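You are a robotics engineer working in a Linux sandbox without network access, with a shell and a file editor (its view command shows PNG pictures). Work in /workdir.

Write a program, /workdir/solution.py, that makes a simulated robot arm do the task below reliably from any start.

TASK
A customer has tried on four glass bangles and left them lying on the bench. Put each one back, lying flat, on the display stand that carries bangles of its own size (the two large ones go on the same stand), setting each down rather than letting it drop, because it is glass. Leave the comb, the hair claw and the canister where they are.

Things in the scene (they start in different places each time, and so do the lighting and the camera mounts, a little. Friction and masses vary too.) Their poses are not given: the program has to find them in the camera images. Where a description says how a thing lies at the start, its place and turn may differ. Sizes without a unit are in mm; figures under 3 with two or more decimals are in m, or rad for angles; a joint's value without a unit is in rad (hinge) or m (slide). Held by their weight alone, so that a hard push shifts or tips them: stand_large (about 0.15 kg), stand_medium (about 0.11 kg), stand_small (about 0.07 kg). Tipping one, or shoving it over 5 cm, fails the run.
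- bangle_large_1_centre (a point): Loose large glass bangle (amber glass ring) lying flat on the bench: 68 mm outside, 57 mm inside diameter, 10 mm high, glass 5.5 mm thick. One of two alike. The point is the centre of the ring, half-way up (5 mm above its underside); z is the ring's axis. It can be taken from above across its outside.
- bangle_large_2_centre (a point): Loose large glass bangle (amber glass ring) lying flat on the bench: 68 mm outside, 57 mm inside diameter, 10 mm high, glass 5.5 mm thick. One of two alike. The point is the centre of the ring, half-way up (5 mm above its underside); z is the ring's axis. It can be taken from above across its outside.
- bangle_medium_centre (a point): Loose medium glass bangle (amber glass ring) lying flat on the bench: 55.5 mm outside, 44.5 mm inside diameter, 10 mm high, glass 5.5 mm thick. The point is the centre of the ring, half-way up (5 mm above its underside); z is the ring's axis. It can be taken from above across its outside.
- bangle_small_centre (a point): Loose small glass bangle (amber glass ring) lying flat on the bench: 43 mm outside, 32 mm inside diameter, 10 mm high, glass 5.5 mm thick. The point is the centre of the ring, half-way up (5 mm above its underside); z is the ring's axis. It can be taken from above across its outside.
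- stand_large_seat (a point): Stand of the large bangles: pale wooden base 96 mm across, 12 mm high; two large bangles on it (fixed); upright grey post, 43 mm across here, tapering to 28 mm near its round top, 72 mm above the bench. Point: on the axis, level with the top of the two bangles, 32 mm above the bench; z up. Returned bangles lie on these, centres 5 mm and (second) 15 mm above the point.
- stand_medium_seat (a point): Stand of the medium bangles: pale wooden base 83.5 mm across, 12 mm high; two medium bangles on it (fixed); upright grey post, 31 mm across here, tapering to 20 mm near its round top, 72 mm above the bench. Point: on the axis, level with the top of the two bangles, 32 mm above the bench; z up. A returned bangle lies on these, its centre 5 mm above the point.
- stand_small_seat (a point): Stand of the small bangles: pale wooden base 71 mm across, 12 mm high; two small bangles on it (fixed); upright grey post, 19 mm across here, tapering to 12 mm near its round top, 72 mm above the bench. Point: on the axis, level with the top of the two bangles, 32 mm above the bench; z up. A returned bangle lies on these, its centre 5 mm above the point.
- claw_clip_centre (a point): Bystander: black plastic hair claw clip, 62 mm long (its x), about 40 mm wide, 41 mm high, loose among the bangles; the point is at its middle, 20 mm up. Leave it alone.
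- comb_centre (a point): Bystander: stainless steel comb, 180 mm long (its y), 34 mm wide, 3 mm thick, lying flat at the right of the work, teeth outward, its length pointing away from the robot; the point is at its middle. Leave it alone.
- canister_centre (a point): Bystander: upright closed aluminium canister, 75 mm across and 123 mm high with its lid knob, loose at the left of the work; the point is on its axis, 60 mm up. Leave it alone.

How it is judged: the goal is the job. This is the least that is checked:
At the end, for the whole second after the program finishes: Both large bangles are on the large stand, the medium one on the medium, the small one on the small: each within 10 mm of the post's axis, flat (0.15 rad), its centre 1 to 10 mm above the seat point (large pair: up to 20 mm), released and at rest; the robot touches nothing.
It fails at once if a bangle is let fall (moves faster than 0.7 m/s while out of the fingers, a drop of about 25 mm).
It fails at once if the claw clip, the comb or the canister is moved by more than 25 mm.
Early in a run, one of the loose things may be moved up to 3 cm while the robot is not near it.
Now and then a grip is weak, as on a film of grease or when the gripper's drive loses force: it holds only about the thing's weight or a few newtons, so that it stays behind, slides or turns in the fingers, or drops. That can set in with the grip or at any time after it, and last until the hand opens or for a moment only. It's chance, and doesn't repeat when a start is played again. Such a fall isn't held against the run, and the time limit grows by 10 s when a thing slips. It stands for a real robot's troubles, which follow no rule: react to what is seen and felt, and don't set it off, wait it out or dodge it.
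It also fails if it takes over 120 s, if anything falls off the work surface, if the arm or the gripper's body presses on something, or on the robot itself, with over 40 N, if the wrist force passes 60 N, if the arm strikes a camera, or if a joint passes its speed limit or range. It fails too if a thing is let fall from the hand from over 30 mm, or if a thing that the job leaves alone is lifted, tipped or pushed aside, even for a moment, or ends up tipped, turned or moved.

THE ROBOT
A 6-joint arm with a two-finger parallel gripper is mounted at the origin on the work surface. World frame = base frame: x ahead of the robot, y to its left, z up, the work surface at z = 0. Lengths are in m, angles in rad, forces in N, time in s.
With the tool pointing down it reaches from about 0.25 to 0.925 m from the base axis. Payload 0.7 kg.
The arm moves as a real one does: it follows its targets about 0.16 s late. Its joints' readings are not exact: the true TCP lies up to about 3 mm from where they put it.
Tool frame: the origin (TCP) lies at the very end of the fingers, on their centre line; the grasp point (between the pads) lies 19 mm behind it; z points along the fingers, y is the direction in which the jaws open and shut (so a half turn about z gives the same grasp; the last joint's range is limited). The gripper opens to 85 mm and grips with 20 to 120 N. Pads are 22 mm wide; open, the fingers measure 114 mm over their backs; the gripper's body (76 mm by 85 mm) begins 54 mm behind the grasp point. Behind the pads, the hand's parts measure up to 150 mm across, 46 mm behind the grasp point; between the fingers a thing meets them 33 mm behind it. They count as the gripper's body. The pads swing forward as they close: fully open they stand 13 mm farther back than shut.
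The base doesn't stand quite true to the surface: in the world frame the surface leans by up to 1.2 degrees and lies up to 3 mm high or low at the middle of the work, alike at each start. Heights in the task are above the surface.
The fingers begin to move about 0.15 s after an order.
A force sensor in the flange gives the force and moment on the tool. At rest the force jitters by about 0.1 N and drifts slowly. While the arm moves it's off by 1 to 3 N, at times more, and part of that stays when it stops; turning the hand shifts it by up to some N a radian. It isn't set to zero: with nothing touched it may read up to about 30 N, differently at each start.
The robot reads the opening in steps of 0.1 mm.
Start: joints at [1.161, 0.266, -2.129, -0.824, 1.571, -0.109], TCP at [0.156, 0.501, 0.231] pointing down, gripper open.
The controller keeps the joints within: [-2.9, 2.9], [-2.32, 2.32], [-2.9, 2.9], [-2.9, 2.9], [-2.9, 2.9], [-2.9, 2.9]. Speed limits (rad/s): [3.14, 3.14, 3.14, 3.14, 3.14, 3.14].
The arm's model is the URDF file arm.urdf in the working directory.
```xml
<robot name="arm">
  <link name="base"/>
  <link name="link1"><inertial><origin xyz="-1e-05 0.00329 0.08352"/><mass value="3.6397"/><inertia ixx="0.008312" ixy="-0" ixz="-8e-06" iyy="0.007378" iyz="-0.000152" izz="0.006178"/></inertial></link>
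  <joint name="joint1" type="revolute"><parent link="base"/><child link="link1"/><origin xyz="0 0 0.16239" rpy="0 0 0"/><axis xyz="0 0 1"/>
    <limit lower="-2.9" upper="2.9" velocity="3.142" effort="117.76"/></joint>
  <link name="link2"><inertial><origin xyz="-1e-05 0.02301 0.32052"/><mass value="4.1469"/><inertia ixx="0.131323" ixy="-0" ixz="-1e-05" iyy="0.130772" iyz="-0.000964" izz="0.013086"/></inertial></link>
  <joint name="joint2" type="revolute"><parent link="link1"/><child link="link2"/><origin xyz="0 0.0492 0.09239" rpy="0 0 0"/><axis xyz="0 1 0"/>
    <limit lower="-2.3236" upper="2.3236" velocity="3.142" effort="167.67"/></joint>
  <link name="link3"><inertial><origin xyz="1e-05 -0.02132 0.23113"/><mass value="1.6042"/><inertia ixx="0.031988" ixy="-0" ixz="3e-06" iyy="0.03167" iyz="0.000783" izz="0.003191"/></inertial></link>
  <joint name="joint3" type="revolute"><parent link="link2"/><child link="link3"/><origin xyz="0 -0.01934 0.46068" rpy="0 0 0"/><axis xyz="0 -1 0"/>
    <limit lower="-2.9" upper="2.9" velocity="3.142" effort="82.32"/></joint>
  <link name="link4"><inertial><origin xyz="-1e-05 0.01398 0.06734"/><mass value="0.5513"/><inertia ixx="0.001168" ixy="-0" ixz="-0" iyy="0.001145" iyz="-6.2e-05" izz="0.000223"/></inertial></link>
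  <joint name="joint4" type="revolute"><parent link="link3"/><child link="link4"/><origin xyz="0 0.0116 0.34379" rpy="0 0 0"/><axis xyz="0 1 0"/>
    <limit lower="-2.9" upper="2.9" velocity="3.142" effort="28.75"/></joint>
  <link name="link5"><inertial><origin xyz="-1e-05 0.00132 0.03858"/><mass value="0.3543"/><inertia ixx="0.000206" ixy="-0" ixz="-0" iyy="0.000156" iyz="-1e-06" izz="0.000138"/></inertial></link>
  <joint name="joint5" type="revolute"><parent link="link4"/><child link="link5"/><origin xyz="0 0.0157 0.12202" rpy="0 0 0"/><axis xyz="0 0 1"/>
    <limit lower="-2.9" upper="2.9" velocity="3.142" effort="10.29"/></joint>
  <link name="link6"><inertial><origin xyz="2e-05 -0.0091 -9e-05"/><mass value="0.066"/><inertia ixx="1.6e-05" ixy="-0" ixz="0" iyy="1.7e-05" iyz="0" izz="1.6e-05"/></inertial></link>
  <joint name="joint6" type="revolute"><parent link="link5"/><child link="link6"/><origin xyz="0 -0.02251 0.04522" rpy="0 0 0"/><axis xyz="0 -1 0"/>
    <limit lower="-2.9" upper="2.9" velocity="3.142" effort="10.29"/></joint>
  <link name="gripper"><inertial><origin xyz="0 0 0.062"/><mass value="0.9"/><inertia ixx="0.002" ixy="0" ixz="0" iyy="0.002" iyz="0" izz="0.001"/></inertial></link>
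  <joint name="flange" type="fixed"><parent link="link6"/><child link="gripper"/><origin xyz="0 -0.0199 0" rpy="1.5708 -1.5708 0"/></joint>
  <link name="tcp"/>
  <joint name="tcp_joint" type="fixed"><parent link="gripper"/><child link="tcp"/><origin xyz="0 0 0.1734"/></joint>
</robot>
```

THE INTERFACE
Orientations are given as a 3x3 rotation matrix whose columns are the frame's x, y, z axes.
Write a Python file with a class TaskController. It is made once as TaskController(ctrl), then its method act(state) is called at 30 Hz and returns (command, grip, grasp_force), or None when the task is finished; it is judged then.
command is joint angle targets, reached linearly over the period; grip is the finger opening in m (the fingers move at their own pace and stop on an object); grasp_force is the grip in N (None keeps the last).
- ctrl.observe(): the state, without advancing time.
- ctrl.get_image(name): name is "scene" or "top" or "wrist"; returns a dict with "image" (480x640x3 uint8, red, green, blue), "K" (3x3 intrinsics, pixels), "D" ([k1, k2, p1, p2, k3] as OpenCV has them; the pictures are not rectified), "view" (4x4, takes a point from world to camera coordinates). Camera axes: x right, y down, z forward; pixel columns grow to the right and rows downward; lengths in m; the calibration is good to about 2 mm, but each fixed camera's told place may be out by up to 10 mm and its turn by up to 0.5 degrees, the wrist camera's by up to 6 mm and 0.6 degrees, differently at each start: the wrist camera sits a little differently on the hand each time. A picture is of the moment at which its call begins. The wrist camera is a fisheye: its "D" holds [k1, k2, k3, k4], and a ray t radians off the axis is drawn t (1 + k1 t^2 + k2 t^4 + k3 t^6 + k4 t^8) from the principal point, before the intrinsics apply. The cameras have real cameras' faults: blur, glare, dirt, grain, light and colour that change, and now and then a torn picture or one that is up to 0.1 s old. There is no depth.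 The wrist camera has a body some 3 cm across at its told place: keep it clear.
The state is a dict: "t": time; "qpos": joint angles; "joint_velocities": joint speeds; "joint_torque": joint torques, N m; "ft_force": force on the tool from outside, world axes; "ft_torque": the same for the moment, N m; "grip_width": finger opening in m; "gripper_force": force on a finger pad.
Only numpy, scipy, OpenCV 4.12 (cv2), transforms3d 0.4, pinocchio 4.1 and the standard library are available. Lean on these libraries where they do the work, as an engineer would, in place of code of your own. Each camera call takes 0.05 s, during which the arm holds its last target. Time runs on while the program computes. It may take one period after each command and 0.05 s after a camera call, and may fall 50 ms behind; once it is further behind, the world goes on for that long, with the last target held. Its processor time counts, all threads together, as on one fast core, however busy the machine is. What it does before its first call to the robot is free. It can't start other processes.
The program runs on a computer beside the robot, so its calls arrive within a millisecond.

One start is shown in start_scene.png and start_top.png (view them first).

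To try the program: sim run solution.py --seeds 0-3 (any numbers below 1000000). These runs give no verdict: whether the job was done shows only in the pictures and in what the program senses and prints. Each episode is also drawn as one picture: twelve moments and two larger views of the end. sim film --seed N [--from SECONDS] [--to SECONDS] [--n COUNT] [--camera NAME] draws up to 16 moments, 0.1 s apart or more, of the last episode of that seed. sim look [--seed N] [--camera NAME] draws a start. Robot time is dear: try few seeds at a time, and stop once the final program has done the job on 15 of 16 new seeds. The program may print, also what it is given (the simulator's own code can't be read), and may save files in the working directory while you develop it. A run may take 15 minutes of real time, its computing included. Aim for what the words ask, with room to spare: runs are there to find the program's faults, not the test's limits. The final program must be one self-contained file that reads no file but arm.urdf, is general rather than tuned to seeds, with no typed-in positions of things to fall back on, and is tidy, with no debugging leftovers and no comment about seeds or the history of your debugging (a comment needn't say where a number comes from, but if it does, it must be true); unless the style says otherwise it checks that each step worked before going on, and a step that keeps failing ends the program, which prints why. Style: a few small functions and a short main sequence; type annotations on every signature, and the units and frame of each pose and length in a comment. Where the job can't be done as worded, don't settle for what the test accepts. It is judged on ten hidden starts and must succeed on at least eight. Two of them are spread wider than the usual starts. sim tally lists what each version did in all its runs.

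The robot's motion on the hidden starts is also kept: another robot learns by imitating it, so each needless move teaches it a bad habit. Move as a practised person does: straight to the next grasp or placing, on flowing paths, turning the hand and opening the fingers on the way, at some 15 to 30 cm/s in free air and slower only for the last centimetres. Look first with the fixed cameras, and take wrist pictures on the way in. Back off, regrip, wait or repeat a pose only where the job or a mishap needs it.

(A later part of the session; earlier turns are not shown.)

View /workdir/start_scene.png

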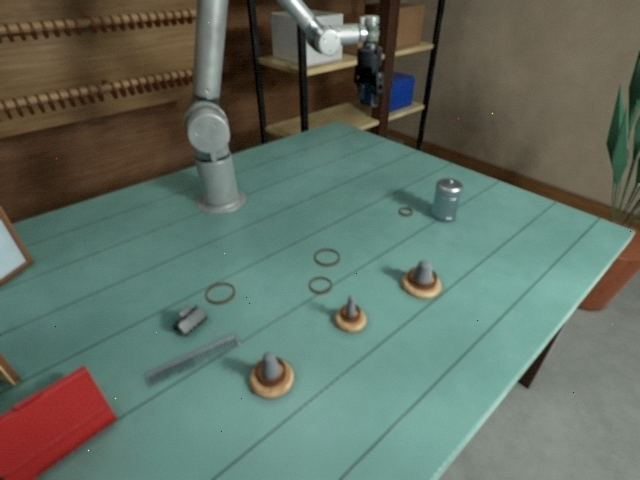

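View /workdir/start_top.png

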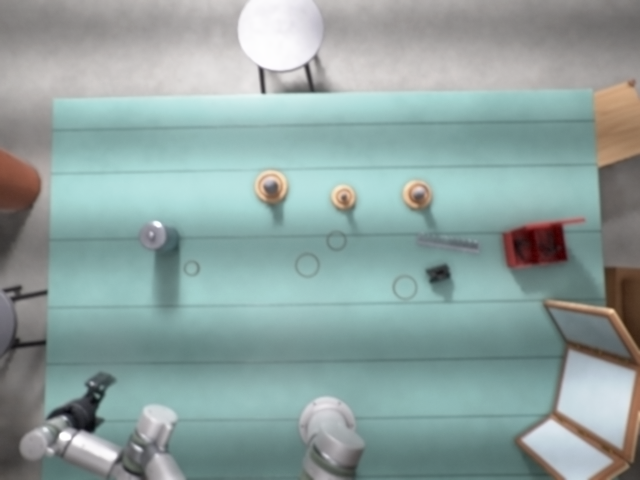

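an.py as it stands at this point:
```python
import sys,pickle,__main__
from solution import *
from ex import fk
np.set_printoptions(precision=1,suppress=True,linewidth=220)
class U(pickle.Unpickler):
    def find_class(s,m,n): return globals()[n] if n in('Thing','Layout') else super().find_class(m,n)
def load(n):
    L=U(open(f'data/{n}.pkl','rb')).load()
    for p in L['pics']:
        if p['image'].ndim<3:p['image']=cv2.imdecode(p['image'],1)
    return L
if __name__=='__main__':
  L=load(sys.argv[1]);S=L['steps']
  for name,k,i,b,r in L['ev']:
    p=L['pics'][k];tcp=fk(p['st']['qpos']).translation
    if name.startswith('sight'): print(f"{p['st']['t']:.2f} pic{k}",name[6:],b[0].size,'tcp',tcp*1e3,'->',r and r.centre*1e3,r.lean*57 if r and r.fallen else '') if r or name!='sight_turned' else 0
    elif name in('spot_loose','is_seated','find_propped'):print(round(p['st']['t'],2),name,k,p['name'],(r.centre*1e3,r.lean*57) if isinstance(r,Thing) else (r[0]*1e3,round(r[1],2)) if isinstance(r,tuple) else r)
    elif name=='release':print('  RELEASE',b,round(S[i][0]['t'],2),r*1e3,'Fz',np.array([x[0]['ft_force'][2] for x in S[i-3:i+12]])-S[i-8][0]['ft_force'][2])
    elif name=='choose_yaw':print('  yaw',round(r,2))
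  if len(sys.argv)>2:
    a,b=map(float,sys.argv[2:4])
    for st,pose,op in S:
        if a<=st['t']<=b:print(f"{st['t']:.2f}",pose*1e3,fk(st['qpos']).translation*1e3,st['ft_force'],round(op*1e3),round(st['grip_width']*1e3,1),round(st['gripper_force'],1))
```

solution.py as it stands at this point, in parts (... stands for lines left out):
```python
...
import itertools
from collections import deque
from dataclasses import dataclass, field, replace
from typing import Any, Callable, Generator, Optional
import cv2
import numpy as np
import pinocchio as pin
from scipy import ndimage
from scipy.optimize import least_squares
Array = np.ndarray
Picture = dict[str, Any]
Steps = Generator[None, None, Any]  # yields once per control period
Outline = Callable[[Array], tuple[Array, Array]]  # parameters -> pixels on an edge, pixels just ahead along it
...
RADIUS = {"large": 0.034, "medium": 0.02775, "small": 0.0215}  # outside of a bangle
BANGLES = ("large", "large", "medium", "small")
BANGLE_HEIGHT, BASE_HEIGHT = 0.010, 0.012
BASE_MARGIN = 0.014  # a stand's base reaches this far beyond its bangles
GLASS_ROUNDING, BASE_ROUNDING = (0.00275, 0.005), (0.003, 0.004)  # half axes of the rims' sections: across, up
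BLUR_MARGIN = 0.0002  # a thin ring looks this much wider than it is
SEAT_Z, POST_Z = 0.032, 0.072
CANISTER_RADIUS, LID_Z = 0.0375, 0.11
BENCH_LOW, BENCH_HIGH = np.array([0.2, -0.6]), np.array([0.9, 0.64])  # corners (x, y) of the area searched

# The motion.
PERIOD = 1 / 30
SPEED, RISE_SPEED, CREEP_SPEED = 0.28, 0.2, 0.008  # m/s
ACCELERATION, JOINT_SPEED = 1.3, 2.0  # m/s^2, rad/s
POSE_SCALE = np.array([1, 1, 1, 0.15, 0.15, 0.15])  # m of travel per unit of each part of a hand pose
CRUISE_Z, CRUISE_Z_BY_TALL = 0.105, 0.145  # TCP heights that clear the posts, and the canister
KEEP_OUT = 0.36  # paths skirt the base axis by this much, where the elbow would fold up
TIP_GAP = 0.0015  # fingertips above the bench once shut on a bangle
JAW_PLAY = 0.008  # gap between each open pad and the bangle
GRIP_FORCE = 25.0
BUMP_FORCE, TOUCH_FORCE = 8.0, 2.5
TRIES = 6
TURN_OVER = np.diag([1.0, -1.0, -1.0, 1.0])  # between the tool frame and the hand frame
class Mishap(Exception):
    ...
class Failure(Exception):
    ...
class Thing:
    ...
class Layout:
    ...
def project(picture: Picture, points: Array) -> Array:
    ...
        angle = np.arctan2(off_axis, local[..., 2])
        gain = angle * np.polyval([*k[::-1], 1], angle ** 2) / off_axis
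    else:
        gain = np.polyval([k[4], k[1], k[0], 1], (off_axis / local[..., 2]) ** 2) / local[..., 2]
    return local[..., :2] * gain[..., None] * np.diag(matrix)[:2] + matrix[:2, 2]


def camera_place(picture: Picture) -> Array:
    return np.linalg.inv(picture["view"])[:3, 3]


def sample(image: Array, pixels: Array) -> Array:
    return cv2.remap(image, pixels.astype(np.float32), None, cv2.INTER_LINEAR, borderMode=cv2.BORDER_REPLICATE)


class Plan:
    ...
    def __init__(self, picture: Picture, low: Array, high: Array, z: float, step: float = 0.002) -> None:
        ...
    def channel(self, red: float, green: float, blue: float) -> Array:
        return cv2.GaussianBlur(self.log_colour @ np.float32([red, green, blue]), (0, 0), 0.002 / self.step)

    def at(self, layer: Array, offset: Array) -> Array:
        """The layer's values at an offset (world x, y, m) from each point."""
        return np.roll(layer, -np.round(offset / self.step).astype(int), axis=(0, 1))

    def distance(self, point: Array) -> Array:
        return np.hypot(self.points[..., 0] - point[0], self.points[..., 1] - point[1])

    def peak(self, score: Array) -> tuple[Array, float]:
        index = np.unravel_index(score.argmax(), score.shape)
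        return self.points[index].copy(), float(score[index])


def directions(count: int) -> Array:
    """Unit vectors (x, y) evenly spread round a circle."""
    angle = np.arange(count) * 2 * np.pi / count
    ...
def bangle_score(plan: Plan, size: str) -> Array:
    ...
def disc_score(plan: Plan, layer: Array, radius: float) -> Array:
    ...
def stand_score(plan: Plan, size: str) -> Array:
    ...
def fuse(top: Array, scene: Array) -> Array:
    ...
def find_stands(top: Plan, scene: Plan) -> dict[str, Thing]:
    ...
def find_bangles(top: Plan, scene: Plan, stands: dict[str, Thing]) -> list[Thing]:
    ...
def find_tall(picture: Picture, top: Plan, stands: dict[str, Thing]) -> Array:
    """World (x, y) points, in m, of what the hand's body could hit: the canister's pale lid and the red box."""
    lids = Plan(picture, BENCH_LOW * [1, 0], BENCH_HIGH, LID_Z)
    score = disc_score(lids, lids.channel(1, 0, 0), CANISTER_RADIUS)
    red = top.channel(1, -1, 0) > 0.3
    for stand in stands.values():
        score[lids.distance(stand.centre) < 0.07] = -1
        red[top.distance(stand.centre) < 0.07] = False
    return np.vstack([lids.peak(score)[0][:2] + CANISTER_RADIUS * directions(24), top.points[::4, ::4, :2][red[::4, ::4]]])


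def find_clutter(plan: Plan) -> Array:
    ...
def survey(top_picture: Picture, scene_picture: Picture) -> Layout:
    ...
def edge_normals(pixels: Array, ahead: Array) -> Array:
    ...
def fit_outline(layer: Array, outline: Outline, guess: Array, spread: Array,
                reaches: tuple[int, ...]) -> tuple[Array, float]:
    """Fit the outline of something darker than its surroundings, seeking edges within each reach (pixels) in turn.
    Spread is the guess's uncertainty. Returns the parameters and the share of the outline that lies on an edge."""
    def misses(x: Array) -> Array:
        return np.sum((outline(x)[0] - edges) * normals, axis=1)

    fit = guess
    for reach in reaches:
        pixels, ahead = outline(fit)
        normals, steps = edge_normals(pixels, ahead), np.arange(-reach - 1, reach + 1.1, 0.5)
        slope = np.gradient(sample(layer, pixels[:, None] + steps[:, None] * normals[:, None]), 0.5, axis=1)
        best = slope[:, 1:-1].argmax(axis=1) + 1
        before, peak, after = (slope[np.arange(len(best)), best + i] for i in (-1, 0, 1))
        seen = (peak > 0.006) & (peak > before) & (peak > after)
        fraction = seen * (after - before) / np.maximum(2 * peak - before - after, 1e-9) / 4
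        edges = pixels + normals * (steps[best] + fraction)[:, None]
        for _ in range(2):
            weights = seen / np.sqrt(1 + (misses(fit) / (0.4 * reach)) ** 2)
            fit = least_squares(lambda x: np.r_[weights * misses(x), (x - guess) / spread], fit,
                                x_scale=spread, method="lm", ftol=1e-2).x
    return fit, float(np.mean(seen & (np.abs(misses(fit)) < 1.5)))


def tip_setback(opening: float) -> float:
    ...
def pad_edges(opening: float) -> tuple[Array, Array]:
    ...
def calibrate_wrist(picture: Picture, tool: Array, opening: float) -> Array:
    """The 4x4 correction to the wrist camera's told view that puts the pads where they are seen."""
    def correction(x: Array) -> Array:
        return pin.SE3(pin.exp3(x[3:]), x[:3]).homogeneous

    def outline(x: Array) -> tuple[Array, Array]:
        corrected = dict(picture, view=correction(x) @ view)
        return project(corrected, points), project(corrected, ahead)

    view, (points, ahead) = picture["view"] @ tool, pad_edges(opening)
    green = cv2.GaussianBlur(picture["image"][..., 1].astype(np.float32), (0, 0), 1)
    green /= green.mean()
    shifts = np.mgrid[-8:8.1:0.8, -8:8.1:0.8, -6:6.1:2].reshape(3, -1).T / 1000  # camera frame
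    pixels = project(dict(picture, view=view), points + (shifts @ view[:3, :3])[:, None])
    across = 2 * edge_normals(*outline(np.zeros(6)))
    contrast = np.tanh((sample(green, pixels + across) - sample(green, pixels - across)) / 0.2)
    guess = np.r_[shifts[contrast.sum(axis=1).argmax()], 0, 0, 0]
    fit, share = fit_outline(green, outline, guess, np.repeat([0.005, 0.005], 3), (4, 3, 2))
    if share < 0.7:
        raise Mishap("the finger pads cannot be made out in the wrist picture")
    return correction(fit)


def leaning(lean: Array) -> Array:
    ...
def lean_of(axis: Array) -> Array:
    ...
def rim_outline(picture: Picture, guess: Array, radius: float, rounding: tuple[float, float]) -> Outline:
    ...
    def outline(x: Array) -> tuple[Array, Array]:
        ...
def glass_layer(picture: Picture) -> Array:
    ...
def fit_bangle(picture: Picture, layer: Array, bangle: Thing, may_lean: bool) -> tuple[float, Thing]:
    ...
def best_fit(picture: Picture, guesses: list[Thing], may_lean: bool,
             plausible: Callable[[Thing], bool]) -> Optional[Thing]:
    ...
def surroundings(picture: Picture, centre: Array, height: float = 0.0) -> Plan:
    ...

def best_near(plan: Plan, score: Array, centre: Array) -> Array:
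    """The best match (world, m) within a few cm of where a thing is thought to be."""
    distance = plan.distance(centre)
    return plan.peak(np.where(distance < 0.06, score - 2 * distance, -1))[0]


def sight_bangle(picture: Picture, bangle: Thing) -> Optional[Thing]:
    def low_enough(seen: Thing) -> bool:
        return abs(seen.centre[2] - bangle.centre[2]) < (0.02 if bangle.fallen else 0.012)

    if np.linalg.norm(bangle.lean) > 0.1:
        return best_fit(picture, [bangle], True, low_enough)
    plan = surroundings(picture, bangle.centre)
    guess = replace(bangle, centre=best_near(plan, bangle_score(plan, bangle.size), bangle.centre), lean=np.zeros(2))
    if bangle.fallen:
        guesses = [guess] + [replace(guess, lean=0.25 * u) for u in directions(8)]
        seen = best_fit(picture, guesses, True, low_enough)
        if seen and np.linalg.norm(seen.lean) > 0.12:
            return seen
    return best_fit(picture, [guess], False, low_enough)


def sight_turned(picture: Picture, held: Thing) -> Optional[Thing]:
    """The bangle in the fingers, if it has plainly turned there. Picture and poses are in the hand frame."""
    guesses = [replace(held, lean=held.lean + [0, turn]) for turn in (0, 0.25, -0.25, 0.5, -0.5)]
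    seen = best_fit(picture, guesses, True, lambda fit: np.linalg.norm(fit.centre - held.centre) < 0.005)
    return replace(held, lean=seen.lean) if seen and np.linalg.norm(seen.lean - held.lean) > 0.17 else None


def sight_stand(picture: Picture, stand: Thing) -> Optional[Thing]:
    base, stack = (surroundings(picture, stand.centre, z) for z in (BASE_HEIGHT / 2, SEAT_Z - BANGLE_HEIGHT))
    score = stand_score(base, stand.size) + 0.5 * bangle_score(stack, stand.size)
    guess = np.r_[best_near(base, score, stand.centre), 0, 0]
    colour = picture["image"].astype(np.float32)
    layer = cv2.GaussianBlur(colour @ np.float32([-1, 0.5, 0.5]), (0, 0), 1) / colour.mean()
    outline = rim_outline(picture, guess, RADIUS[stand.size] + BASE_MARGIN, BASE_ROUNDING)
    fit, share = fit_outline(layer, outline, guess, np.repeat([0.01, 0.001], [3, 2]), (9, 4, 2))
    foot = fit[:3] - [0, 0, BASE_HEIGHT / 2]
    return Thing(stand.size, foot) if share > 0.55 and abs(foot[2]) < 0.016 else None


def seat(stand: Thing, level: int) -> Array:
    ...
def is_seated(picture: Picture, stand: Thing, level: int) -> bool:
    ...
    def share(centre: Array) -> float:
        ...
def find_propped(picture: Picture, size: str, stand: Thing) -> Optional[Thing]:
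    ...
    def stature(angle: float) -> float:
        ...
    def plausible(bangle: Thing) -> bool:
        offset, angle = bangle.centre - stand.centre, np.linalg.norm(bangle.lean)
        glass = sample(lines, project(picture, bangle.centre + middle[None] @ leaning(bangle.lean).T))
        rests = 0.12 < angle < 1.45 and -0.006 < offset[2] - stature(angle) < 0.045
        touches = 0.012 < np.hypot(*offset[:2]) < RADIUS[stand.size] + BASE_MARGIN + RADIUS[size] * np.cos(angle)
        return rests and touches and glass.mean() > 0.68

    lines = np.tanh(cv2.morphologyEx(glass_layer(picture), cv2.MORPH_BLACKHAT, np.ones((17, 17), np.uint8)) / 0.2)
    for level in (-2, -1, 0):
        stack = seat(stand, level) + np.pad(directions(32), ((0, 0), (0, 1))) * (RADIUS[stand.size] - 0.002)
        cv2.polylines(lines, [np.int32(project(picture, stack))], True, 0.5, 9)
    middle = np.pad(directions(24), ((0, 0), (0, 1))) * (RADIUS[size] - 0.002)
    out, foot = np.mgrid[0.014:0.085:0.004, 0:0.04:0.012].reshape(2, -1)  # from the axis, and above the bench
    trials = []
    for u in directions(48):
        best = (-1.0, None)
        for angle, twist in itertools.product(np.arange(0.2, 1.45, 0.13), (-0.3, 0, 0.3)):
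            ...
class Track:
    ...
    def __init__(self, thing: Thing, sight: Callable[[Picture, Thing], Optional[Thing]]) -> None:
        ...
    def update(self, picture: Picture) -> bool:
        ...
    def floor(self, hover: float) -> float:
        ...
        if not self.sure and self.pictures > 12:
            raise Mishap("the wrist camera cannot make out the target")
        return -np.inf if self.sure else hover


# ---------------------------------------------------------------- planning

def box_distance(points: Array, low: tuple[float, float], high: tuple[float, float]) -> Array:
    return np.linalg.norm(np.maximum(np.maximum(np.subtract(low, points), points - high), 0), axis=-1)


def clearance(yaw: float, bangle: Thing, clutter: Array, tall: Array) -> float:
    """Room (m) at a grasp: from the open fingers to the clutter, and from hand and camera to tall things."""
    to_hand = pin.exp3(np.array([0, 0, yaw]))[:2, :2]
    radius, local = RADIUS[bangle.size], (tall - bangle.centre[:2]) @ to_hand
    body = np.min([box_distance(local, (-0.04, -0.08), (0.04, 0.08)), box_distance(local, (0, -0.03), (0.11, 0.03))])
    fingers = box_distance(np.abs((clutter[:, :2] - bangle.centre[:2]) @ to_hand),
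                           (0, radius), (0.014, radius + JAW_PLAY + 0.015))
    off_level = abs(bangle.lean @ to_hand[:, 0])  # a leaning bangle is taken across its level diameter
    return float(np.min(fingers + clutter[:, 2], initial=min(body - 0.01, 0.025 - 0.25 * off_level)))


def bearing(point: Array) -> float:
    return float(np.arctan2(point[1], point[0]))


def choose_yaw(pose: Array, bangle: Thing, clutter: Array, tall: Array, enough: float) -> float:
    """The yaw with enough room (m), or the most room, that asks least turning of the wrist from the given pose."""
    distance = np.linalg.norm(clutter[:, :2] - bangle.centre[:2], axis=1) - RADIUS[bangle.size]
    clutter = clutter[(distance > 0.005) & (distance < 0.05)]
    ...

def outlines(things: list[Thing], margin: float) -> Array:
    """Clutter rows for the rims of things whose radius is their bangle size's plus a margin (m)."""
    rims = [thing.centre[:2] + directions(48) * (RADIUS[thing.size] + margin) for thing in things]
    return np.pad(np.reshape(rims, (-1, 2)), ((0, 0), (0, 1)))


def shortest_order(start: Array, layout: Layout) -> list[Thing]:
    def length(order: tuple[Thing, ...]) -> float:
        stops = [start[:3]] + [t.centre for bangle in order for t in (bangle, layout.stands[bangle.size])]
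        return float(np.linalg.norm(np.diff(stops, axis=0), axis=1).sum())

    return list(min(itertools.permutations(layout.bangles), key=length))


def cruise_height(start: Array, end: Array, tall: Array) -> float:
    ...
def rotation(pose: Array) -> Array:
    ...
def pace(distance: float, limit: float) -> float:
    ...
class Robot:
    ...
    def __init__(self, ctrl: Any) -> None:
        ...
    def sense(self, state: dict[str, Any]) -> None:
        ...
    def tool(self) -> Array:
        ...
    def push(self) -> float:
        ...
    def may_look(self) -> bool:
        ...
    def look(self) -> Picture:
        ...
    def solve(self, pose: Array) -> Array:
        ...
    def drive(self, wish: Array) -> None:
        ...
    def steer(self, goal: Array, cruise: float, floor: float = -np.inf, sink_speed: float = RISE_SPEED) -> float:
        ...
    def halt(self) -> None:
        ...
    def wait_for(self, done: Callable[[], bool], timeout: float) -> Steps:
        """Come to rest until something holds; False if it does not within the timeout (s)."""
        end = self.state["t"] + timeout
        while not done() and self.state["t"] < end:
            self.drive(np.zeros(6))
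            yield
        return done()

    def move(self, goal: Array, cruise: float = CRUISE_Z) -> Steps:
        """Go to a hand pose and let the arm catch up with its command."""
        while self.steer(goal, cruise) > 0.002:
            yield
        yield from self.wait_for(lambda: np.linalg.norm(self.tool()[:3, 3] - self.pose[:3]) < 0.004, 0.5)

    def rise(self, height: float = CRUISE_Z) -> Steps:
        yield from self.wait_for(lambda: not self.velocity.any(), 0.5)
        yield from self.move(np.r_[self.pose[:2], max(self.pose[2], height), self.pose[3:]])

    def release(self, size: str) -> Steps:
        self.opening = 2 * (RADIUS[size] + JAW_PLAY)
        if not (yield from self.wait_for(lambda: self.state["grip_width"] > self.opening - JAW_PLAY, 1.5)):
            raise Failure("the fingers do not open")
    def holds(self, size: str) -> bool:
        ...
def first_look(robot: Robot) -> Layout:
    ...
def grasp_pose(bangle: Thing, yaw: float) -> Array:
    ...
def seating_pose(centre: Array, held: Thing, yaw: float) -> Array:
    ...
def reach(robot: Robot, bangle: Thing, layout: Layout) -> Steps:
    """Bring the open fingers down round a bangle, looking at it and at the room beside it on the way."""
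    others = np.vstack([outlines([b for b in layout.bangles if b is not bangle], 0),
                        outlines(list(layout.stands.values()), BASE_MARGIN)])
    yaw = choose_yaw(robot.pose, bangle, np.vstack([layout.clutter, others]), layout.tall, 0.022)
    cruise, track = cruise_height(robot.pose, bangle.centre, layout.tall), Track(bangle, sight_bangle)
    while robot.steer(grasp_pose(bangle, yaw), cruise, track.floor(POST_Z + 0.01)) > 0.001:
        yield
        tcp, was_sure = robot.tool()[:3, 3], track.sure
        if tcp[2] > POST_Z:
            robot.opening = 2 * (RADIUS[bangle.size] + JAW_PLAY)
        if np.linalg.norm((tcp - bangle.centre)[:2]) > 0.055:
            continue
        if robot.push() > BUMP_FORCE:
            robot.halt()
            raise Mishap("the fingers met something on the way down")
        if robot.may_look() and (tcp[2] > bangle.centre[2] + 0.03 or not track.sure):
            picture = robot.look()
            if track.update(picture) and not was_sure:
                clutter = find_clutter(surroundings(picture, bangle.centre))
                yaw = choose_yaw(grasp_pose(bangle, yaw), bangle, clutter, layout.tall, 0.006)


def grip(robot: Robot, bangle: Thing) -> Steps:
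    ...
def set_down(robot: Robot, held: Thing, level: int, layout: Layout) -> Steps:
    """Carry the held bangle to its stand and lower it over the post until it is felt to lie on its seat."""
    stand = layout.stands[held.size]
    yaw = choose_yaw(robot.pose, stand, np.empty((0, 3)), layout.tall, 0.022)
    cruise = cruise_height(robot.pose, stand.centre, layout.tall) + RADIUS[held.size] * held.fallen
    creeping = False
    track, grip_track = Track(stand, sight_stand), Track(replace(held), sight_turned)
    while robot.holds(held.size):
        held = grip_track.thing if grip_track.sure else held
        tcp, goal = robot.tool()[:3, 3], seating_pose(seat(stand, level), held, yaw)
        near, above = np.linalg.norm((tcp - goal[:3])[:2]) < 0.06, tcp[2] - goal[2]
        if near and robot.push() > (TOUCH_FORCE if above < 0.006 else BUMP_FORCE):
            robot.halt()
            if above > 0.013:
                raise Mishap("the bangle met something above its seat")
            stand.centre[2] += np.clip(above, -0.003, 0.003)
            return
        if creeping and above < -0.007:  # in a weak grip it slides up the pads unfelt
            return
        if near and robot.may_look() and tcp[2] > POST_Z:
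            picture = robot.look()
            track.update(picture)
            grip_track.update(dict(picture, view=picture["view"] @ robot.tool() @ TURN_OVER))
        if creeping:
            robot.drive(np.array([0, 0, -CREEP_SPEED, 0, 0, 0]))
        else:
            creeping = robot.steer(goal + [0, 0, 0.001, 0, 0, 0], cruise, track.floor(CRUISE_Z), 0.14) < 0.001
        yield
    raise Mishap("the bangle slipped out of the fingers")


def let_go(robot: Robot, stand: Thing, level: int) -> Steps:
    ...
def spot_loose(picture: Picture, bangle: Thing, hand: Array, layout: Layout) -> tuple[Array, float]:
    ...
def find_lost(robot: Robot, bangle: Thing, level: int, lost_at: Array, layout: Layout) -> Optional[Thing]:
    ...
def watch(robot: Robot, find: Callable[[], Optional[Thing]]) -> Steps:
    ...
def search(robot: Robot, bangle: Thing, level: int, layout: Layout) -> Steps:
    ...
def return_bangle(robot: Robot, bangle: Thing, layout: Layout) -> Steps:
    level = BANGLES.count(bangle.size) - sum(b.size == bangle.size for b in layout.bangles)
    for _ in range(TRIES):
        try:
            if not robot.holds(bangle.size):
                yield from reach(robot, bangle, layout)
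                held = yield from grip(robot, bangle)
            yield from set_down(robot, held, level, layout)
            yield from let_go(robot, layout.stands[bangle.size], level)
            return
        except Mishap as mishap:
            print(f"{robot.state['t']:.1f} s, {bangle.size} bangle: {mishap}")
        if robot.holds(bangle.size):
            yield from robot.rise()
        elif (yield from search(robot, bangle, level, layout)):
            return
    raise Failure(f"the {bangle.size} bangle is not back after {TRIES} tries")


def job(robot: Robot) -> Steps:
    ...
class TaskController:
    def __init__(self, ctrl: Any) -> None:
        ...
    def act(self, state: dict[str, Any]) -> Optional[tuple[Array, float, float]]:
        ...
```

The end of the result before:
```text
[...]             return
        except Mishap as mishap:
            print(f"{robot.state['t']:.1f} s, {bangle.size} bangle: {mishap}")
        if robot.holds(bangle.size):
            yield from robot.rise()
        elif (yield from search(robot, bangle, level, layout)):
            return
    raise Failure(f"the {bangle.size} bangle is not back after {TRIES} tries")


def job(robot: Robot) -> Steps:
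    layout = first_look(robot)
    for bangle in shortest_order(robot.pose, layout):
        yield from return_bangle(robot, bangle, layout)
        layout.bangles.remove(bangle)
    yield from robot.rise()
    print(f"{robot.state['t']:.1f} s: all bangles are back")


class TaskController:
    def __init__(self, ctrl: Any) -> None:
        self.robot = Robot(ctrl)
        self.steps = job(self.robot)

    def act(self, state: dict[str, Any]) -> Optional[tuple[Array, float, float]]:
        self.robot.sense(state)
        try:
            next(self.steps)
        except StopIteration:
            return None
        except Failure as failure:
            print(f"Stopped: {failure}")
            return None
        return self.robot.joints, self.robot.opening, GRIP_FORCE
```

```bash
cd /workdir; python3 - <<'E'
s=open('solution.py').read()
def rep(a,b,n=1):
    global s
    assert s.count(a)==n,(a,s.count(a))
    s=s.replace(a,b)
rep("""    return np.vstack([lids.peak(score)[0][:2] + CANISTER_RADIUS * directions(24), top.points[::4, ::4, :2][red[::4, ::4]]])
""","""    lid = lids.peak(score)[0][:2] + CANISTER_RADIUS * directions(24)
    return np.vstack([lid, top.points[::4, ::4, :2][red[::4, ::4]]])
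""")
rep("""    creeping = False
    track, grip_track = Track(stand, sight_stand), Track(replace(held), sight_turned)
    while robot.holds(held.size):
        held = grip_track.thing if grip_track.sure else held
        tcp, goal = robot.tool()[:3, 3], seating_pose(seat(stand, level), held, yaw)
""","""    track, turned = Track(stand, sight_stand), Track(replace(held), lambda picture, _: sight_turned(picture, held))
    creeping = False
    while robot.holds(held.size):
        tcp, goal = robot.tool()[:3, 3], seating_pose(seat(stand, level), turned.thing if turned.sure else held, yaw)
""")
rep("grip_track.update","turned.update")
rep('''    """Carry the held bangle to its stand and lower it over the post until it is felt to lie on its seat."""''','''    """Carry the held bangle (hand frame) to its stand and lower it over the post until it is felt on its seat."""''')
rep('''    others = np.vstack([outlines([b''','''    if not REACH[0] < np.linalg.norm(bangle.centre[:2]) < REACH[1]:
        raise Failure(f"the {bangle.size} bangle lies out of the arm's reach")
    others = np.vstack([outlines([b''')
rep("KEEP_OUT = 0.36 ","REACH = (0.3, 0.92)  # from the base axis, at bench height\nKEEP_OUT = 0.36 ")
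rep("    if share < 0.7:\n","    if share < 0.6:\n")
rep('''high: tuple[float, float]) -> Array:
''','''high: tuple[float, float]) -> Array:
    """Distances (m) of points (x, y) from the rectangle between two corners, all in one frame."""
''')
rep('''def bearing(point: Array) -> float:
''','''def bearing(point: Array) -> float:
    """The angle (rad) of a world point or direction about the base axis."""
''')
rep('''def shortest_order(start: Array, layout: Layout) -> list[Thing]:
''','''def shortest_order(start: Array, layout: Layout) -> list[Thing]:
    """The bangles in the order that makes the path from a hand pose shortest."""
''')
rep('''CRUISE_Z) -> Steps:
        yield from self.wait_for(lambda: not''','''CRUISE_Z) -> Steps:
        """Stop, and go straight up until the TCP is at least at a height (m)."""
        yield from self.wait_for(lambda: not''')
rep('''def camera_place(picture: Picture) -> Array:
''','''def camera_place(picture: Picture) -> Array:
    """The camera's position (m, in the frame that the picture's view starts from)."""
''')
rep('''    def distance(self, point: Array) -> Array:
''','''    def distance(self, point: Array) -> Array:
        """The level distance (m) of each point from a world point."""
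''')
rep('''tuple[Array, float]:
        index =''','''tuple[Array, float]:
        """The point (world, m) with the highest score, and that score."""
        index =''')
rep('''def sight_bangle(picture: Picture, bangle: Thing) -> Optional[Thing]:
''','''def sight_bangle(picture: Picture, bangle: Thing) -> Optional[Thing]:
    """A loose bangle as a wrist picture shows it near its expected pose, or None."""
''')
rep('''def sight_stand(picture: Picture, stand: Thing) -> Optional[Thing]:
''','''def sight_stand(picture: Picture, stand: Thing) -> Optional[Thing]:
    """A stand as a wrist picture shows it near its expected place, or None."""
''')
rep('''    level = BANGLES.count(''','''    """Put one bangle on its stand, trying again after a mishap."""
    level = BANGLES.count(''')
open('solution.py','w').write(s)
E
cat > stagetail.py <<'E'

_sd2=set_down;_gp=grasp_pose;_gr=grip;_ST=dict(done=set(),cheat=False)
def grasp_pose(bangle,yaw):
    if bangle.size!='small' and not bangle.fallen and 'turn' not in _ST['done'] and len(_ST['done'])>=2:
        _ST['cheat']=True;p=_gp(bangle,yaw);p[4:]=.3*np.array([-np.sin(yaw),np.cos(yaw)])
        p[:3]=bangle.centre-leaning(p[4:])[:,2]*(tip_setback(2*RADIUS[bangle.size])+.001);return p
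    return _gp(bangle,yaw)
def grip(robot,bangle):
    h=yield from _gr(robot,bangle)
    if _ST['cheat']: _ST['cheat']=False;_ST['done'].add('turn');print('STAGED turn',h.lean);h.lean=np.zeros(2)
    return h
def set_down(robot,held,level,layout):
    key=(held.size,level)
    if len(_ST['done'])>=2 or key in _ST['done']: return (yield from _sd2(robot,held,level,layout))
    _ST['done'].add(key);st=layout.stands[held.size];yaw=bearing(st.centre);R=RADIUS[held.size]
    yield from robot.move(np.r_[st.centre[:2],.12,yaw,0,0],.12)
    t=Track(st,sight_stand);t.update(robot.look());t.update(robot.look())
    u=-np.array([np.cos(yaw),np.sin(yaw)]);a=1.0 if len(_ST['done'])==1 else .6
    lean=a*np.array([-u[1],u[0]]);rho=(R*.92+.002) if a==1 else R+.016
    c=st.centre+np.r_[u*rho,.012*(a==1)+R*np.sin(a)+.008];p=np.r_[c,yaw,lean];p[:3]-=rotation(p)@held.centre
    yield from robot.move(np.r_[p[:2],.15,p[3:]],.15)
    while robot.push()<3 and robot.pose[2]>p[2]-.006:
        robot.drive(np.array([0,0,-.1 if robot.pose[2]>p[2]+.04 else -.02,0,0,0]));yield
    robot.halt();print(f"{robot.state['t']:.1f} STAGED prop",held.size,a)
    yield from robot.release(held.size)
    raise Mishap('staged')
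E
cat solution.py devtail.py stagetail.py > stage.py; sim run stage.py --seeds 6-7 | tee run2.txt; for r in $(grep -o 'r[0-9]\{5,\}' run2.txt); do echo $r; python3 an.py $r | grep 'is_seated\|RELEASE\|propped\|turned\|spot\|\] \[' | cut -c1-120; done
```

```text
seed 6: stopped at 9.08 s: the arm or the gripper's body pressed on something with over 40 N (arm forearm on table_c0) (9.08 s, 0.33 s of it while the program computed)
  peaks (forces smoothed over 0.04 s; joint_speed as a share of its limit): {'wrist_N': 6.59, 'joint_speed': 0.64}
seed 7: stopped at 9.57 s: the arm or the gripper's body pressed on something with over 40 N (arm forearm on table_c0) (9.57 s, 0.68 s of it while the program computed)
  peaks (forces smoothed over 0.04 s; joint_speed as a share of its limit): {'wrist_N': 4.85, 'joint_speed': 0.64}
seed 6 drawn, picture: /workdir/pics/film_43_6.png
seed 7 drawn, picture: /workdir/pics/film_43_7.png
2 run
```

```bash
cd /workdir; python3 - <<'E'
s=open('solution.py').read()
s=s.replace("rests = 0.12 < angle < 1.45 and","rests = 0.12 < angle < 2 * MAX_LEAN and").replace("np.arange(0.2, 1.45, 0.13)","np.arange(0.2, 2 * MAX_LEAN, 0.13)")
s=s.replace("TIP_GAP = ","MAX_LEAN = 0.66  # of the hand, rad: beyond it the forearm comes near the bench\nTIP_GAP = ",1)
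s=s.replace("""    return replace(held, lean=seen.lean) if seen and np.linalg.norm(seen.lean - held.lean) > 0.17 else None
""","""    if seen is None or np.linalg.norm(seen.lean - held.lean) < 0.17:
        return None
    return replace(held, lean=np.clip(seen.lean, -MAX_LEAN, MAX_LEAN))
""")
open('solution.py','w').write(s)
t=open('stagetail.py').read()
t=t.replace("yaw=bearing(st.centre);","yaw=max((bearing(st.centre)+1.57,bearing(st.centre)-1.57),key=lambda y:min(np.linalg.norm(o-st.centre[:2]+.12*np.array([np.cos(y),np.sin(y)])) for o in [x.centre[:2] for x in layout.stands.values() if x is not st]+list(layout.tall)));")
open('stagetail.py','w').write(t)
E
cat solution.py devtail.py stagetail.py > stage.py; sim run stage.py --seeds 6-7 | tee run2.txt; for r in $(grep -o 'r[0-9]\{5,\}' run2.txt); do echo $r; python3 an.py $r | grep 'is_seated\|RELEASE\|propped\|turned\|spot\|\] \[' | cut -c1-120; done
```

```text
seed 6: ran (46.96 s, 0.64 s of it while the program computed)
  peaks (forces smoothed over 0.04 s; joint_speed as a share of its limit): {'wrist_N': 6.37, 'joint_speed': 0.5}
  printed:
    9.5 STAGED prop large 1.0
    9.8 s, large bangle: staged
    25.4 STAGED prop medium 0.6
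    25.6 s, medium bangle: staged
    STAGED turn [ 0.         -0.30028176]
    45.6 s: all bangles are back
    LOG r22981295
seed 7: ran (49.78 s, 0.38 s of it while the program computed)
  peaks (forces smoothed over 0.04 s; joint_speed as a share of its limit): {'wrist_N': 8.43, 'joint_speed': 0.53}
  printed:
    10.3 STAGED prop medium 1.0
    10.5 s, medium bangle: staged
    28.0 STAGED prop small 0.6
    28.2 s, small bangle: staged
    STAGED turn [ 0.         -0.29770583]
    48.4 s: all bangles are back
    LOG r22985493
seed 6 drawn, picture: /workdir/pics/film_45_6.png
seed 7 drawn, picture: /workdir/pics/film_45_7.png
2 run
r22981295
11.63 spot_loose 11 wrist (array([674., -38.,   5.]), 0.98)
11.82 spot_loose 12 wrist (array([674., -38.,   5.]), 0.98)
12.17 pic13 bangle large tcp [675.7  12.5 104.4] -> [674.9 -39.8   0.5] [0. 0.]
12.35 pic14 bangle large tcp [675.1 -13.7 104.8] -> [674.9 -39.6   0.6] [0. 0.]
12.53 pic15 bangle large tcp [676.4 -29.5 105.2] -> [674.8 -39.1   1.2] [-0.  0.]
12.72 pic16 bangle large tcp [675.8 -37.2  83.9] -> [674.9 -38.9   1.7] [-0.  0.]
12.90 pic17 bangle large tcp [675.1 -38.8  55.6] -> [675.1 -39.    1.7] [-0.  0.]
  RELEASE large 16.78 [674.5  53.5  23.8] Fz [-0.1 -0.  -0.3  3.   3.7  4.9  4.4  4.4  0.1  0.5 -0.4  0.1  0.   0.1 -0.3
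17.02 is_seated 24 wrist True
27.35 spot_loose 32 wrist (array([ 556., -176.,    5.]), 0.25)
27.35 find_propped 32 wrist (array([ 587.6, -146. ,   18.8]), array([41. , -7.1]))
27.59 spot_loose 33 wrist (array([ 556., -176.,    5.]), 0.21)
27.59 find_propped 33 wrist (array([ 587.7, -145.9,   19. ]), array([40.7, -6.9]))
27.94 pic34 bangle medium tcp [ 590.  -141.   105.5] -> [ 587.4 -145.8   18.6] [39.7 -7.2]
28.12 pic35 bangle medium tcp [ 591.  -137.3  105.3] -> [ 587.5 -146.1   18.4] [39.6 -6.7]
28.31 pic36 bangle medium tcp [ 587.2 -136.   102. ] -> [ 587.7 -145.9   19.2] [40.1 -6.9]
28.49 pic37 bangle medium tcp [ 586.8 -137.7  103. ] -> [ 587.6 -145.6   19.7] [40.6 -7. ]
28.68 pic38 bangle medium tcp [ 587.1 -138.7   95.3] -> [ 587.8 -145.3   20.9] [40.7 -6.9]
28.86 pic39 bangle medium tcp [ 587.9 -140.9   69.9] -> [ 587.8 -145.3   21.3] [41.  -6.9]
  RELEASE medium 32.39 [ 596.4 -102.6   29.6] Fz [ 0.3  0.7  1.5  2.9  4.4  5.6  5.1  5.1  1.   1.1  0.   0.3  0.5  0.7 
32.62 is_seated 49 wrist True
36.62 pic55 turned large tcp [626.8  25.7 106.6] -> [0.2 0.  6.5] 
36.81 pic56 turned large tcp [651.   37.9 106.4] -> [0.2 0.  6.5] 
36.99 pic57 turned large tcp [664.6  45.6 106.1] -> [0.2 0.  6.5] 
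37.17 pic58 turned large tcp [670.6  49.8 104.6] -> [0.2 0.  6.5] 
37.36 pic59 turned large tcp [674.   51.7 105.2] -> [0.2 0.  6.5] 
37.54 pic60 turned large tcp [676.4  52.1 103.3] -> [0.2 0.  6.5] 
37.73 pic61 turned large tcp [677.1  52.1  87.3] -> [0.2 0.  6.5] 
  RELEASE large 38.67 [675.4  51.9  38.5] Fz [ 0.1 -0.1  0.5  2.8  4.3  4.7  4.8  4.6  0.5  0.6 -0.6  0.8  0.4  0.6 -0.4
38.91 is_seated 62 wrist True
42.79 pic69 turned small tcp [638.6 171.3 107. ] -> [-0.1 -0.   4.3] 
  RELEASE small 44.54 [668.  228.4  28. ] Fz [ 0.1 -0.1 -0.1  3.1  4.   4.1  3.9  4.   0.4  0.6  0.2  0.2  0.5  0.1  0.3
44.77 is_seated 74 wrist True
r22985493
12.32 spot_loose 10 wrist (array([646., 234.,   5.]), 0.98)
12.5 spot_loose 11 wrist (array([646., 234.,   5.]), 0.98)
12.82 pic12 bangle medium tcp [659.2 182.5 104.8] -> [646.1 235.9   0.9] [-0.  0.]
13.00 pic13 bangle medium tcp [651.9 207.3 104.8] -> [646.  235.8   0.6] [-0.  0.]
13.18 pic14 bangle medium tcp [648.4 223.9 104.6] -> [646.  235.5   0.8] [-0.  0.]
13.37 pic15 bangle medium tcp [648.  232.8  84.9] -> [646.2 235.3   1.2] [0. 0.]
13.55 pic16 bangle medium tcp [648.6 235.4  58.1] -> [646.3 235.1   1.3] [0. 0.]
13.73 pic17 bangle medium tcp [647.2 235.4  31.4] -> [646.4 235.    1.4] [0. 0.]
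  RELEASE medium 17.88 [668.1 147.2  23.3] Fz [ 1.2  1.8  1.8  3.7  3.8  9.1  7.2  6.9  0.8 -0.3 -1.  -0.6 -0.7 -0.4 -0.
18.12 is_seated 24 wrist True
29.98 spot_loose 32 wrist (array([ 668., -288.,    5.]), 0.99)
30.17 spot_loose 33 wrist (array([ 668., -288.,    5.]), 0.99)
30.35 pic34 bangle small tcp [ 677.4 -264.4  105. ] -> [ 667.1 -289.5    2.9] [-0.  0.]
30.53 pic35 bangle small tcp [ 674.8 -271.1  105.1] -> [ 667.1 -289.5    2.6] [-0.  0.]
30.72 pic36 bangle small tcp [ 671.5 -283.8  100.4] -> [ 667.1 -289.6    2.1] [-0.  0.]
30.90 pic37 bangle small tcp [ 668.  -288.2   72.2] -> [ 667.3 -289.2    3. ] [-0.  0.]
31.08 pic38 bangle small tcp [ 667.2 -289.1   44.4] -> [ 667.2 -289.2    2.8] [-0.  0.]
  RELEASE small 34.7 [ 692.1 -225.3   29.3] Fz [ 0.1  0.3  1.4  3.8  3.9  4.8  4.5  4.3 -0.2  0.4 -0.3 -0.1  0.1  0.4  0
34.93 is_seated 45 wrist True
39.37 pic53 turned large tcp [663.1 -57.1 107.1] -> [-0.2  0.   6.8] 
39.55 pic54 turned large tcp [678.1 -34.  106.1] -> [-0.2  0.   6.8] 
39.73 pic55 turned large tcp [688.4 -21.6 105.4] -> [-0.2  0.   6.8] 
39.92 pic56 turned large tcp [693.5 -15.1 105. ] -> [-0.2  0.   6.8] 
40.10 pic57 turned large tcp [695.6 -13.1 105.5] -> [-0.2  0.   6.8] 
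40.28 pic58 turned large tcp [696.5 -12.1 100.1] -> [-0.2  0.   6.8] 
40.47 pic59 turned large tcp [695.2 -11.5  81.7] -> [-0.2  0.   6.8] 
  RELEASE large 41.48 [696.2 -11.   27.7] Fz [ 0.8  1.5  1.7  4.6  5.4  5.4  5.1  5.4  0.6  0.  -0.7 -0.1 -0.3 -0.2 -0.9
41.72 is_seated 60 wrist True
  RELEASE large 47.33 [697.9 -11.1  35. ] Fz [ 0.6  0.3  2.   3.9  4.1  4.3  4.2  4.2  0.6  1.2  0.2  0.6  0.9  0.9 -0.5
47.57 is_seated 71 wrist True
```

```bash
cd /workdir; sed -i 's/np.linalg.norm(seen.lean - held.lean) < 0.17/np.linalg.norm(seen.lean - held.lean) < 0.2/' solution.py; python3 - <<'E'
from an import *
S=load('r22728002')['steps'];t=np.array([s[0]['t'] for s in S]);P=np.array([fk(s[0]['qpos']).translation for s in S]);v=np.linalg.norm(np.gradient(P,t,axis=0),axis=1)
im=np.full((900,1600,3),255,np.uint8)
for y in(0,.1,.2,.3):cv2.line(im,(0,int(350-y*1000)),(1600,int(350-y*1000)),(200,200,200))
cv2.polylines(im,[np.int32(np.c_[t*58,350-v*1000])],False,(255,0,0));cv2.polylines(im,[np.int32(np.c_[t*58,350-P[:,2]*1000])],False,(0,0,255))
d=np.r_[0,np.cumsum(np.linalg.norm(np.diff(P[:,:2],axis=0),axis=1))]
cv2.polylines(im,[np.int32(np.c_[d/d[-1]*1580,850-P[:,2]*1580/d[-1]])],False,(0,0,0));cv2.imwrite('o.png',im)
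E
sim run solution.py --seeds 100-107 | tee fin1.txt | grep -v drawn
```

View /workdir/o.png

```text
seed 100: ran (27.17 s, 0.42 s of it while the program computed)
  peaks (forces smoothed over 0.04 s; joint_speed as a share of its limit): {'wrist_N': 6.45, 'joint_speed': 0.26}
  printed:
    25.9 s: all bangles are back
seed 101: ran (27.27 s, 0.44 s of it while the program computed)
  peaks (forces smoothed over 0.04 s; joint_speed as a share of its limit): {'wrist_N': 6.27, 'joint_speed': 0.28}
  printed:
    26.0 s: all bangles are back
seed 102: ran (27.33 s, 0.43 s of it while the program computed)
  peaks (forces smoothed over 0.04 s; joint_speed as a share of its limit): {'wrist_N': 13.67, 'joint_speed': 0.25}
  printed:
    26.0 s: all bangles are back
seed 103: ran (33.72 s, 0.57 s of it while the program computed)
  peaks (forces smoothed over 0.04 s; joint_speed as a share of its limit): {'wrist_N': 6.76, 'joint_speed': 0.36}
  printed:
    4.6 s, small bangle: the bangle slipped out of the fingers
    32.4 s: all bangles are back
seed 104: ran (28.33 s, 0.18 s of it while the program computed)
  peaks (forces smoothed over 0.04 s; joint_speed as a share of its limit): {'wrist_N': 7.75, 'joint_speed': 0.26}
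  printed:
    27.0 s: all bangles are back
seed 105: ran (29.38 s, 0.3 s of it while the program computed)
  peaks (forces smoothed over 0.04 s; joint_speed as a share of its limit): {'wrist_N': 6.39, 'joint_speed': 0.51}
  printed:
    28.1 s: all bangles are back
seed 106: ran (27.67 s, 0.29 s of it while the program computed)
  peaks (forces smoothed over 0.04 s; joint_speed as a share of its limit): {'wrist_N': 6.25, 'joint_speed': 0.39}
  printed:
    26.4 s: all bangles are back
seed 107: ran (28.12 s, 0.7 s of it while the program computed)
  peaks (forces smoothed over 0.04 s; joint_speed as a share of its limit): {'wrist_N': 5.66, 'joint_speed': 0.21}
  printed:
    26.8 s: all bangles are back
8 run
```

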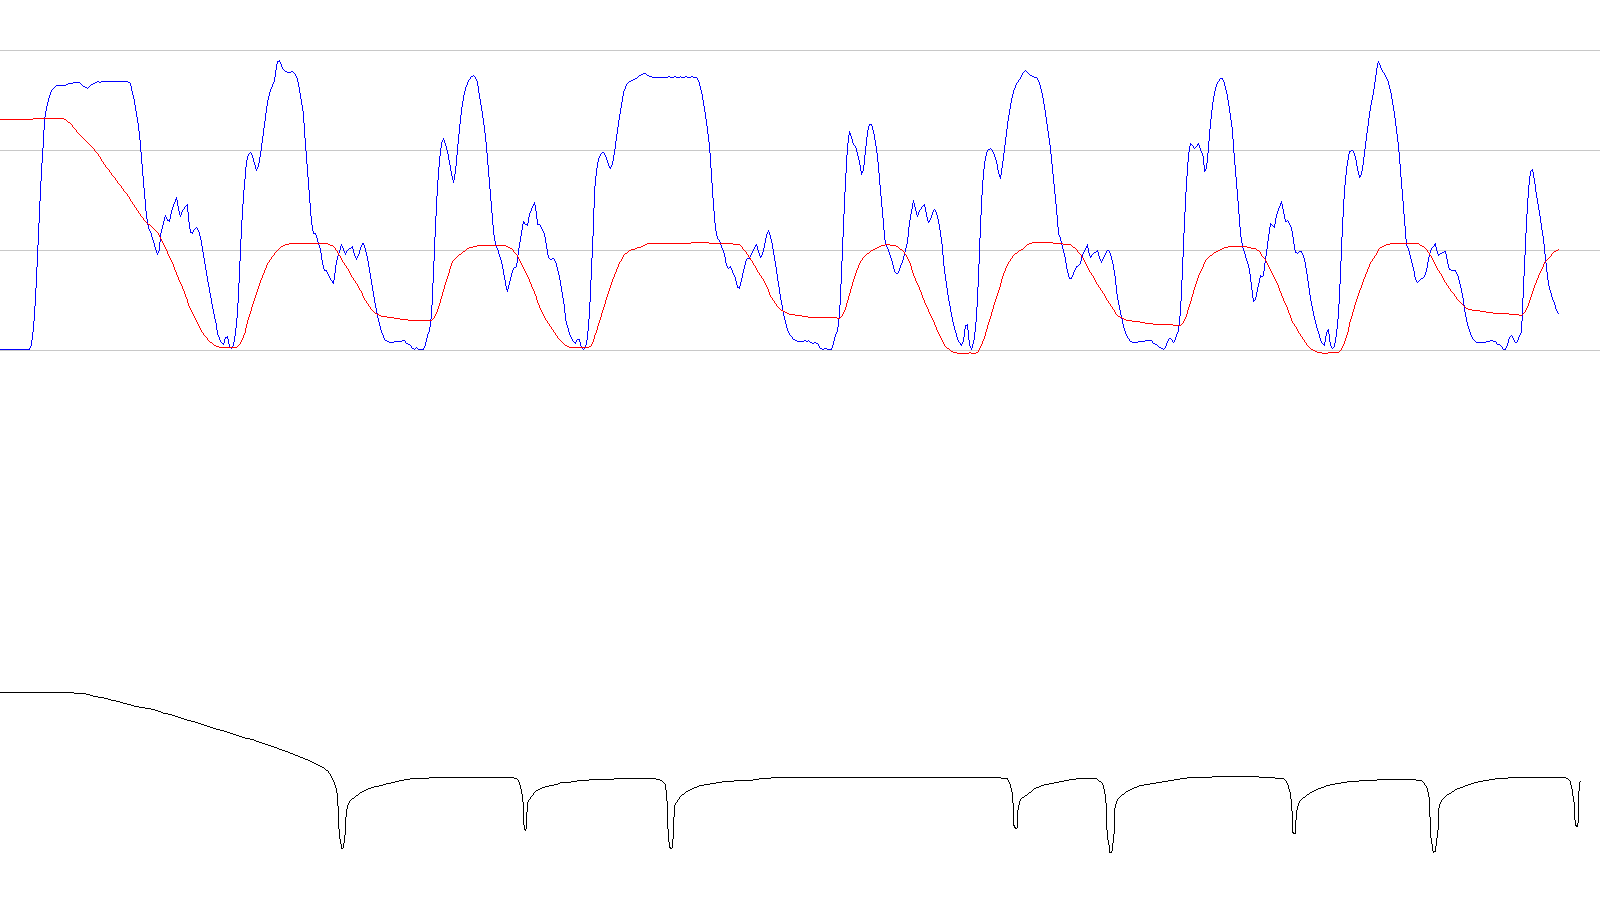

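```bash
cd /workdir && sim run solution.py --seeds 108-115 | tee fin2.txt; sim tally | tail -8
```

```bash
cd /workdir && cat fin1.txt; cat ends.py; python3 ends.py $(grep -o '/workdir/pics/.*png' fin1.txt) && cp o.png o1.png
```

```text
seed 108: ran (26.67 s, 0.32 s of it while the program computed)
  peaks (forces smoothed over 0.04 s; joint_speed as a share of its limit): {'wrist_N': 6.51, 'joint_speed': 0.29}
  printed:
    25.4 s: all bangles are back
seed 109: stopped at 11.17 s: the force at the wrist passed 60 N (11.17 s, 0.29 s of it while the program computed)
  peaks (forces smoothed over 0.04 s; joint_speed as a share of its limit): {'wrist_N': 61.25, 'joint_speed': 0.26}
seed 110: ran (27.51 s, 0.56 s of it while the program computed)
  peaks (forces smoothed over 0.04 s; joint_speed as a share of its limit): {'wrist_N': 5.24, 'joint_speed': 0.25}
  printed:
    26.2 s: all bangles are back
seed 111: ran (34.16 s, 0.39 s of it while the program computed)
  peaks (forces smoothed over 0.04 s; joint_speed as a share of its limit): {'wrist_N': 7.15, 'joint_speed': 0.25}
  printed:
    12.3 s, large bangle: the bangle slipped out of the fingers
    32.9 s: all bangles are back
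seed 112: ran (27.65 s, 0.2 s of it while the program computed)
  peaks (forces smoothed over 0.04 s; joint_speed as a share of its limit): {'wrist_N': 5.84, 'joint_speed': 0.23}
  printed:
    26.4 s: all bangles are back
seed 113: ran (27.46 s, 0.44 s of it while the program computed)
  peaks (forces smoothed over 0.04 s; joint_speed as a share of its limit): {'wrist_N': 6.58, 'joint_speed': 0.3}
  printed:
    26.2 s: all bangles are back
seed 114: ran (28.7 s, 0.45 s of it while the program computed)
  peaks (forces smoothed over 0.04 s; joint_speed as a share of its limit): {'wrist_N': 6.61, 'joint_speed': 0.26}
  printed:
    27.4 s: all bangles are back
seed 115: ran (28.34 s, 0.29 s of it while the program computed)
  peaks (forces smoothed over 0.04 s; joint_speed as a share of its limit): {'wrist_N': 7.21, 'joint_speed': 0.27}
  printed:
    27.0 s: all bangles are back
seed 108 drawn, picture: /workdir/pics/film_61_108.png
seed 109 drawn, picture: /workdir/pics/film_61_109.png
seed 110 drawn, picture: /workdir/pics/film_61_110.png
seed 111 drawn, picture: /workdir/pics/film_61_111.png
seed 112 drawn, picture: /workdir/pics/film_61_112.png
seed 113 drawn, picture: /workdir/pics/film_61_113.png
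seed 114 drawn, picture: /workdir/pics/film_61_114.png
seed 115 drawn, picture: /workdir/pics/film_61_115.png
8 run
version 5, dev.py: 3 runs, on seeds 0-2; peak wrist force 7 N, highest fall 0 mm, largest shift of a thing to be left alone 0 mm
version 6, dev.py: 8 runs, on seeds 3-10; peak wrist force 8 N, highest fall 24 mm, largest shift of a thing to be left alone 0 mm
version 7, drop.py: 2 runs, on seeds 11-12; peak wrist force 7 N, highest fall 56 mm, largest shift of a thing to be left alone 30 mm
version 8, drop.py: 4 runs, on seeds 11-14; peak wrist force 8 N, highest fall 73 mm, largest shift of a thing to be left alone 20 mm
version 9, drop.py: 4 runs, on seeds 14-17; peak wrist force 13 N, highest fall 45 mm, largest shift of a thing to be left alone 3 mm
version 10, stage.py: 2 runs, on seeds 6-7; peak wrist force 7 N, highest fall 0 mm, largest shift of a thing to be left alone 0 mm
version 11, stage.py: 2 runs, on seeds 6-7; peak wrist force 8 N, highest fall 5 mm, largest shift of a thing to be left alone 0 mm
version 12, solution.py as it stands: 16 runs, on seeds 100-115; peak wrist force 61 N, highest fall 8 mm, largest shift of a thing to be left alone 0 mm
```

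```text
seed 100: ran (27.17 s, 0.42 s of it while the program computed)
  peaks (forces smoothed over 0.04 s; joint_speed as a share of its limit): {'wrist_N': 6.45, 'joint_speed': 0.26}
  printed:
    25.9 s: all bangles are back
seed 101: ran (27.27 s, 0.44 s of it while the program computed)
  peaks (forces smoothed over 0.04 s; joint_speed as a share of its limit): {'wrist_N': 6.27, 'joint_speed': 0.28}
  printed:
    26.0 s: all bangles are back
seed 102: ran (27.33 s, 0.43 s of it while the program computed)
  peaks (forces smoothed over 0.04 s; joint_speed as a share of its limit): {'wrist_N': 13.67, 'joint_speed': 0.25}
  printed:
    26.0 s: all bangles are back
seed 103: ran (33.72 s, 0.57 s of it while the program computed)
  peaks (forces smoothed over 0.04 s; joint_speed as a share of its limit): {'wrist_N': 6.76, 'joint_speed': 0.36}
  printed:
    4.6 s, small bangle: the bangle slipped out of the fingers
    32.4 s: all bangles are back
seed 104: ran (28.33 s, 0.18 s of it while the program computed)
  peaks (forces smoothed over 0.04 s; joint_speed as a share of its limit): {'wrist_N': 7.75, 'joint_speed': 0.26}
  printed:
    27.0 s: all bangles are back
seed 105: ran (29.38 s, 0.3 s of it while the program computed)
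  peaks (forces smoothed over 0.04 s; joint_speed as a share of its limit): {'wrist_N': 6.39, 'joint_speed': 0.51}
  printed:
    28.1 s: all bangles are back
seed 106: ran (27.67 s, 0.29 s of it while the program computed)
  peaks (forces smoothed over 0.04 s; joint_speed as a share of its limit): {'wrist_N': 6.25, 'joint_speed': 0.39}
  printed:
    26.4 s: all bangles are back
seed 107: ran (28.12 s, 0.7 s of it while the program computed)
  peaks (forces smoothed over 0.04 s; joint_speed as a share of its limit): {'wrist_N': 5.66, 'joint_speed': 0.21}
  printed:
    26.8 s: all bangles are back
seed 100 drawn, picture: /workdir/pics/film_53_100.png
seed 101 drawn, picture: /workdir/pics/film_53_101.png
seed 102 drawn, picture: /workdir/pics/film_53_102.png
seed 103 drawn, picture: /workdir/pics/film_53_103.png
seed 104 drawn, picture: /workdir/pics/film_53_104.png
seed 105 drawn, picture: /workdir/pics/film_53_105.png
seed 106 drawn, picture: /workdir/pics/film_53_106.png
seed 107 drawn, picture: /workdir/pics/film_53_107.png
8 run
import sys,cv2,numpy as np
ims=[cv2.imread(f)[675:] for f in sys.argv[1:]]
ims=[np.hstack([i[100:330,170:430],cv2.resize(i[50:280,680:1120],None,fx=1,fy=1)]) for i in ims]
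while len(ims)%2:ims.append(ims[0]*0)
cv2.imwrite('o.png',cv2.resize(np.vstack([np.hstack(ims[i:i+2]) for i in range(0,len(ims),2)]),None,fx=1.3,fy=1.3,interpolation=cv2.INTER_CUBIC))
```

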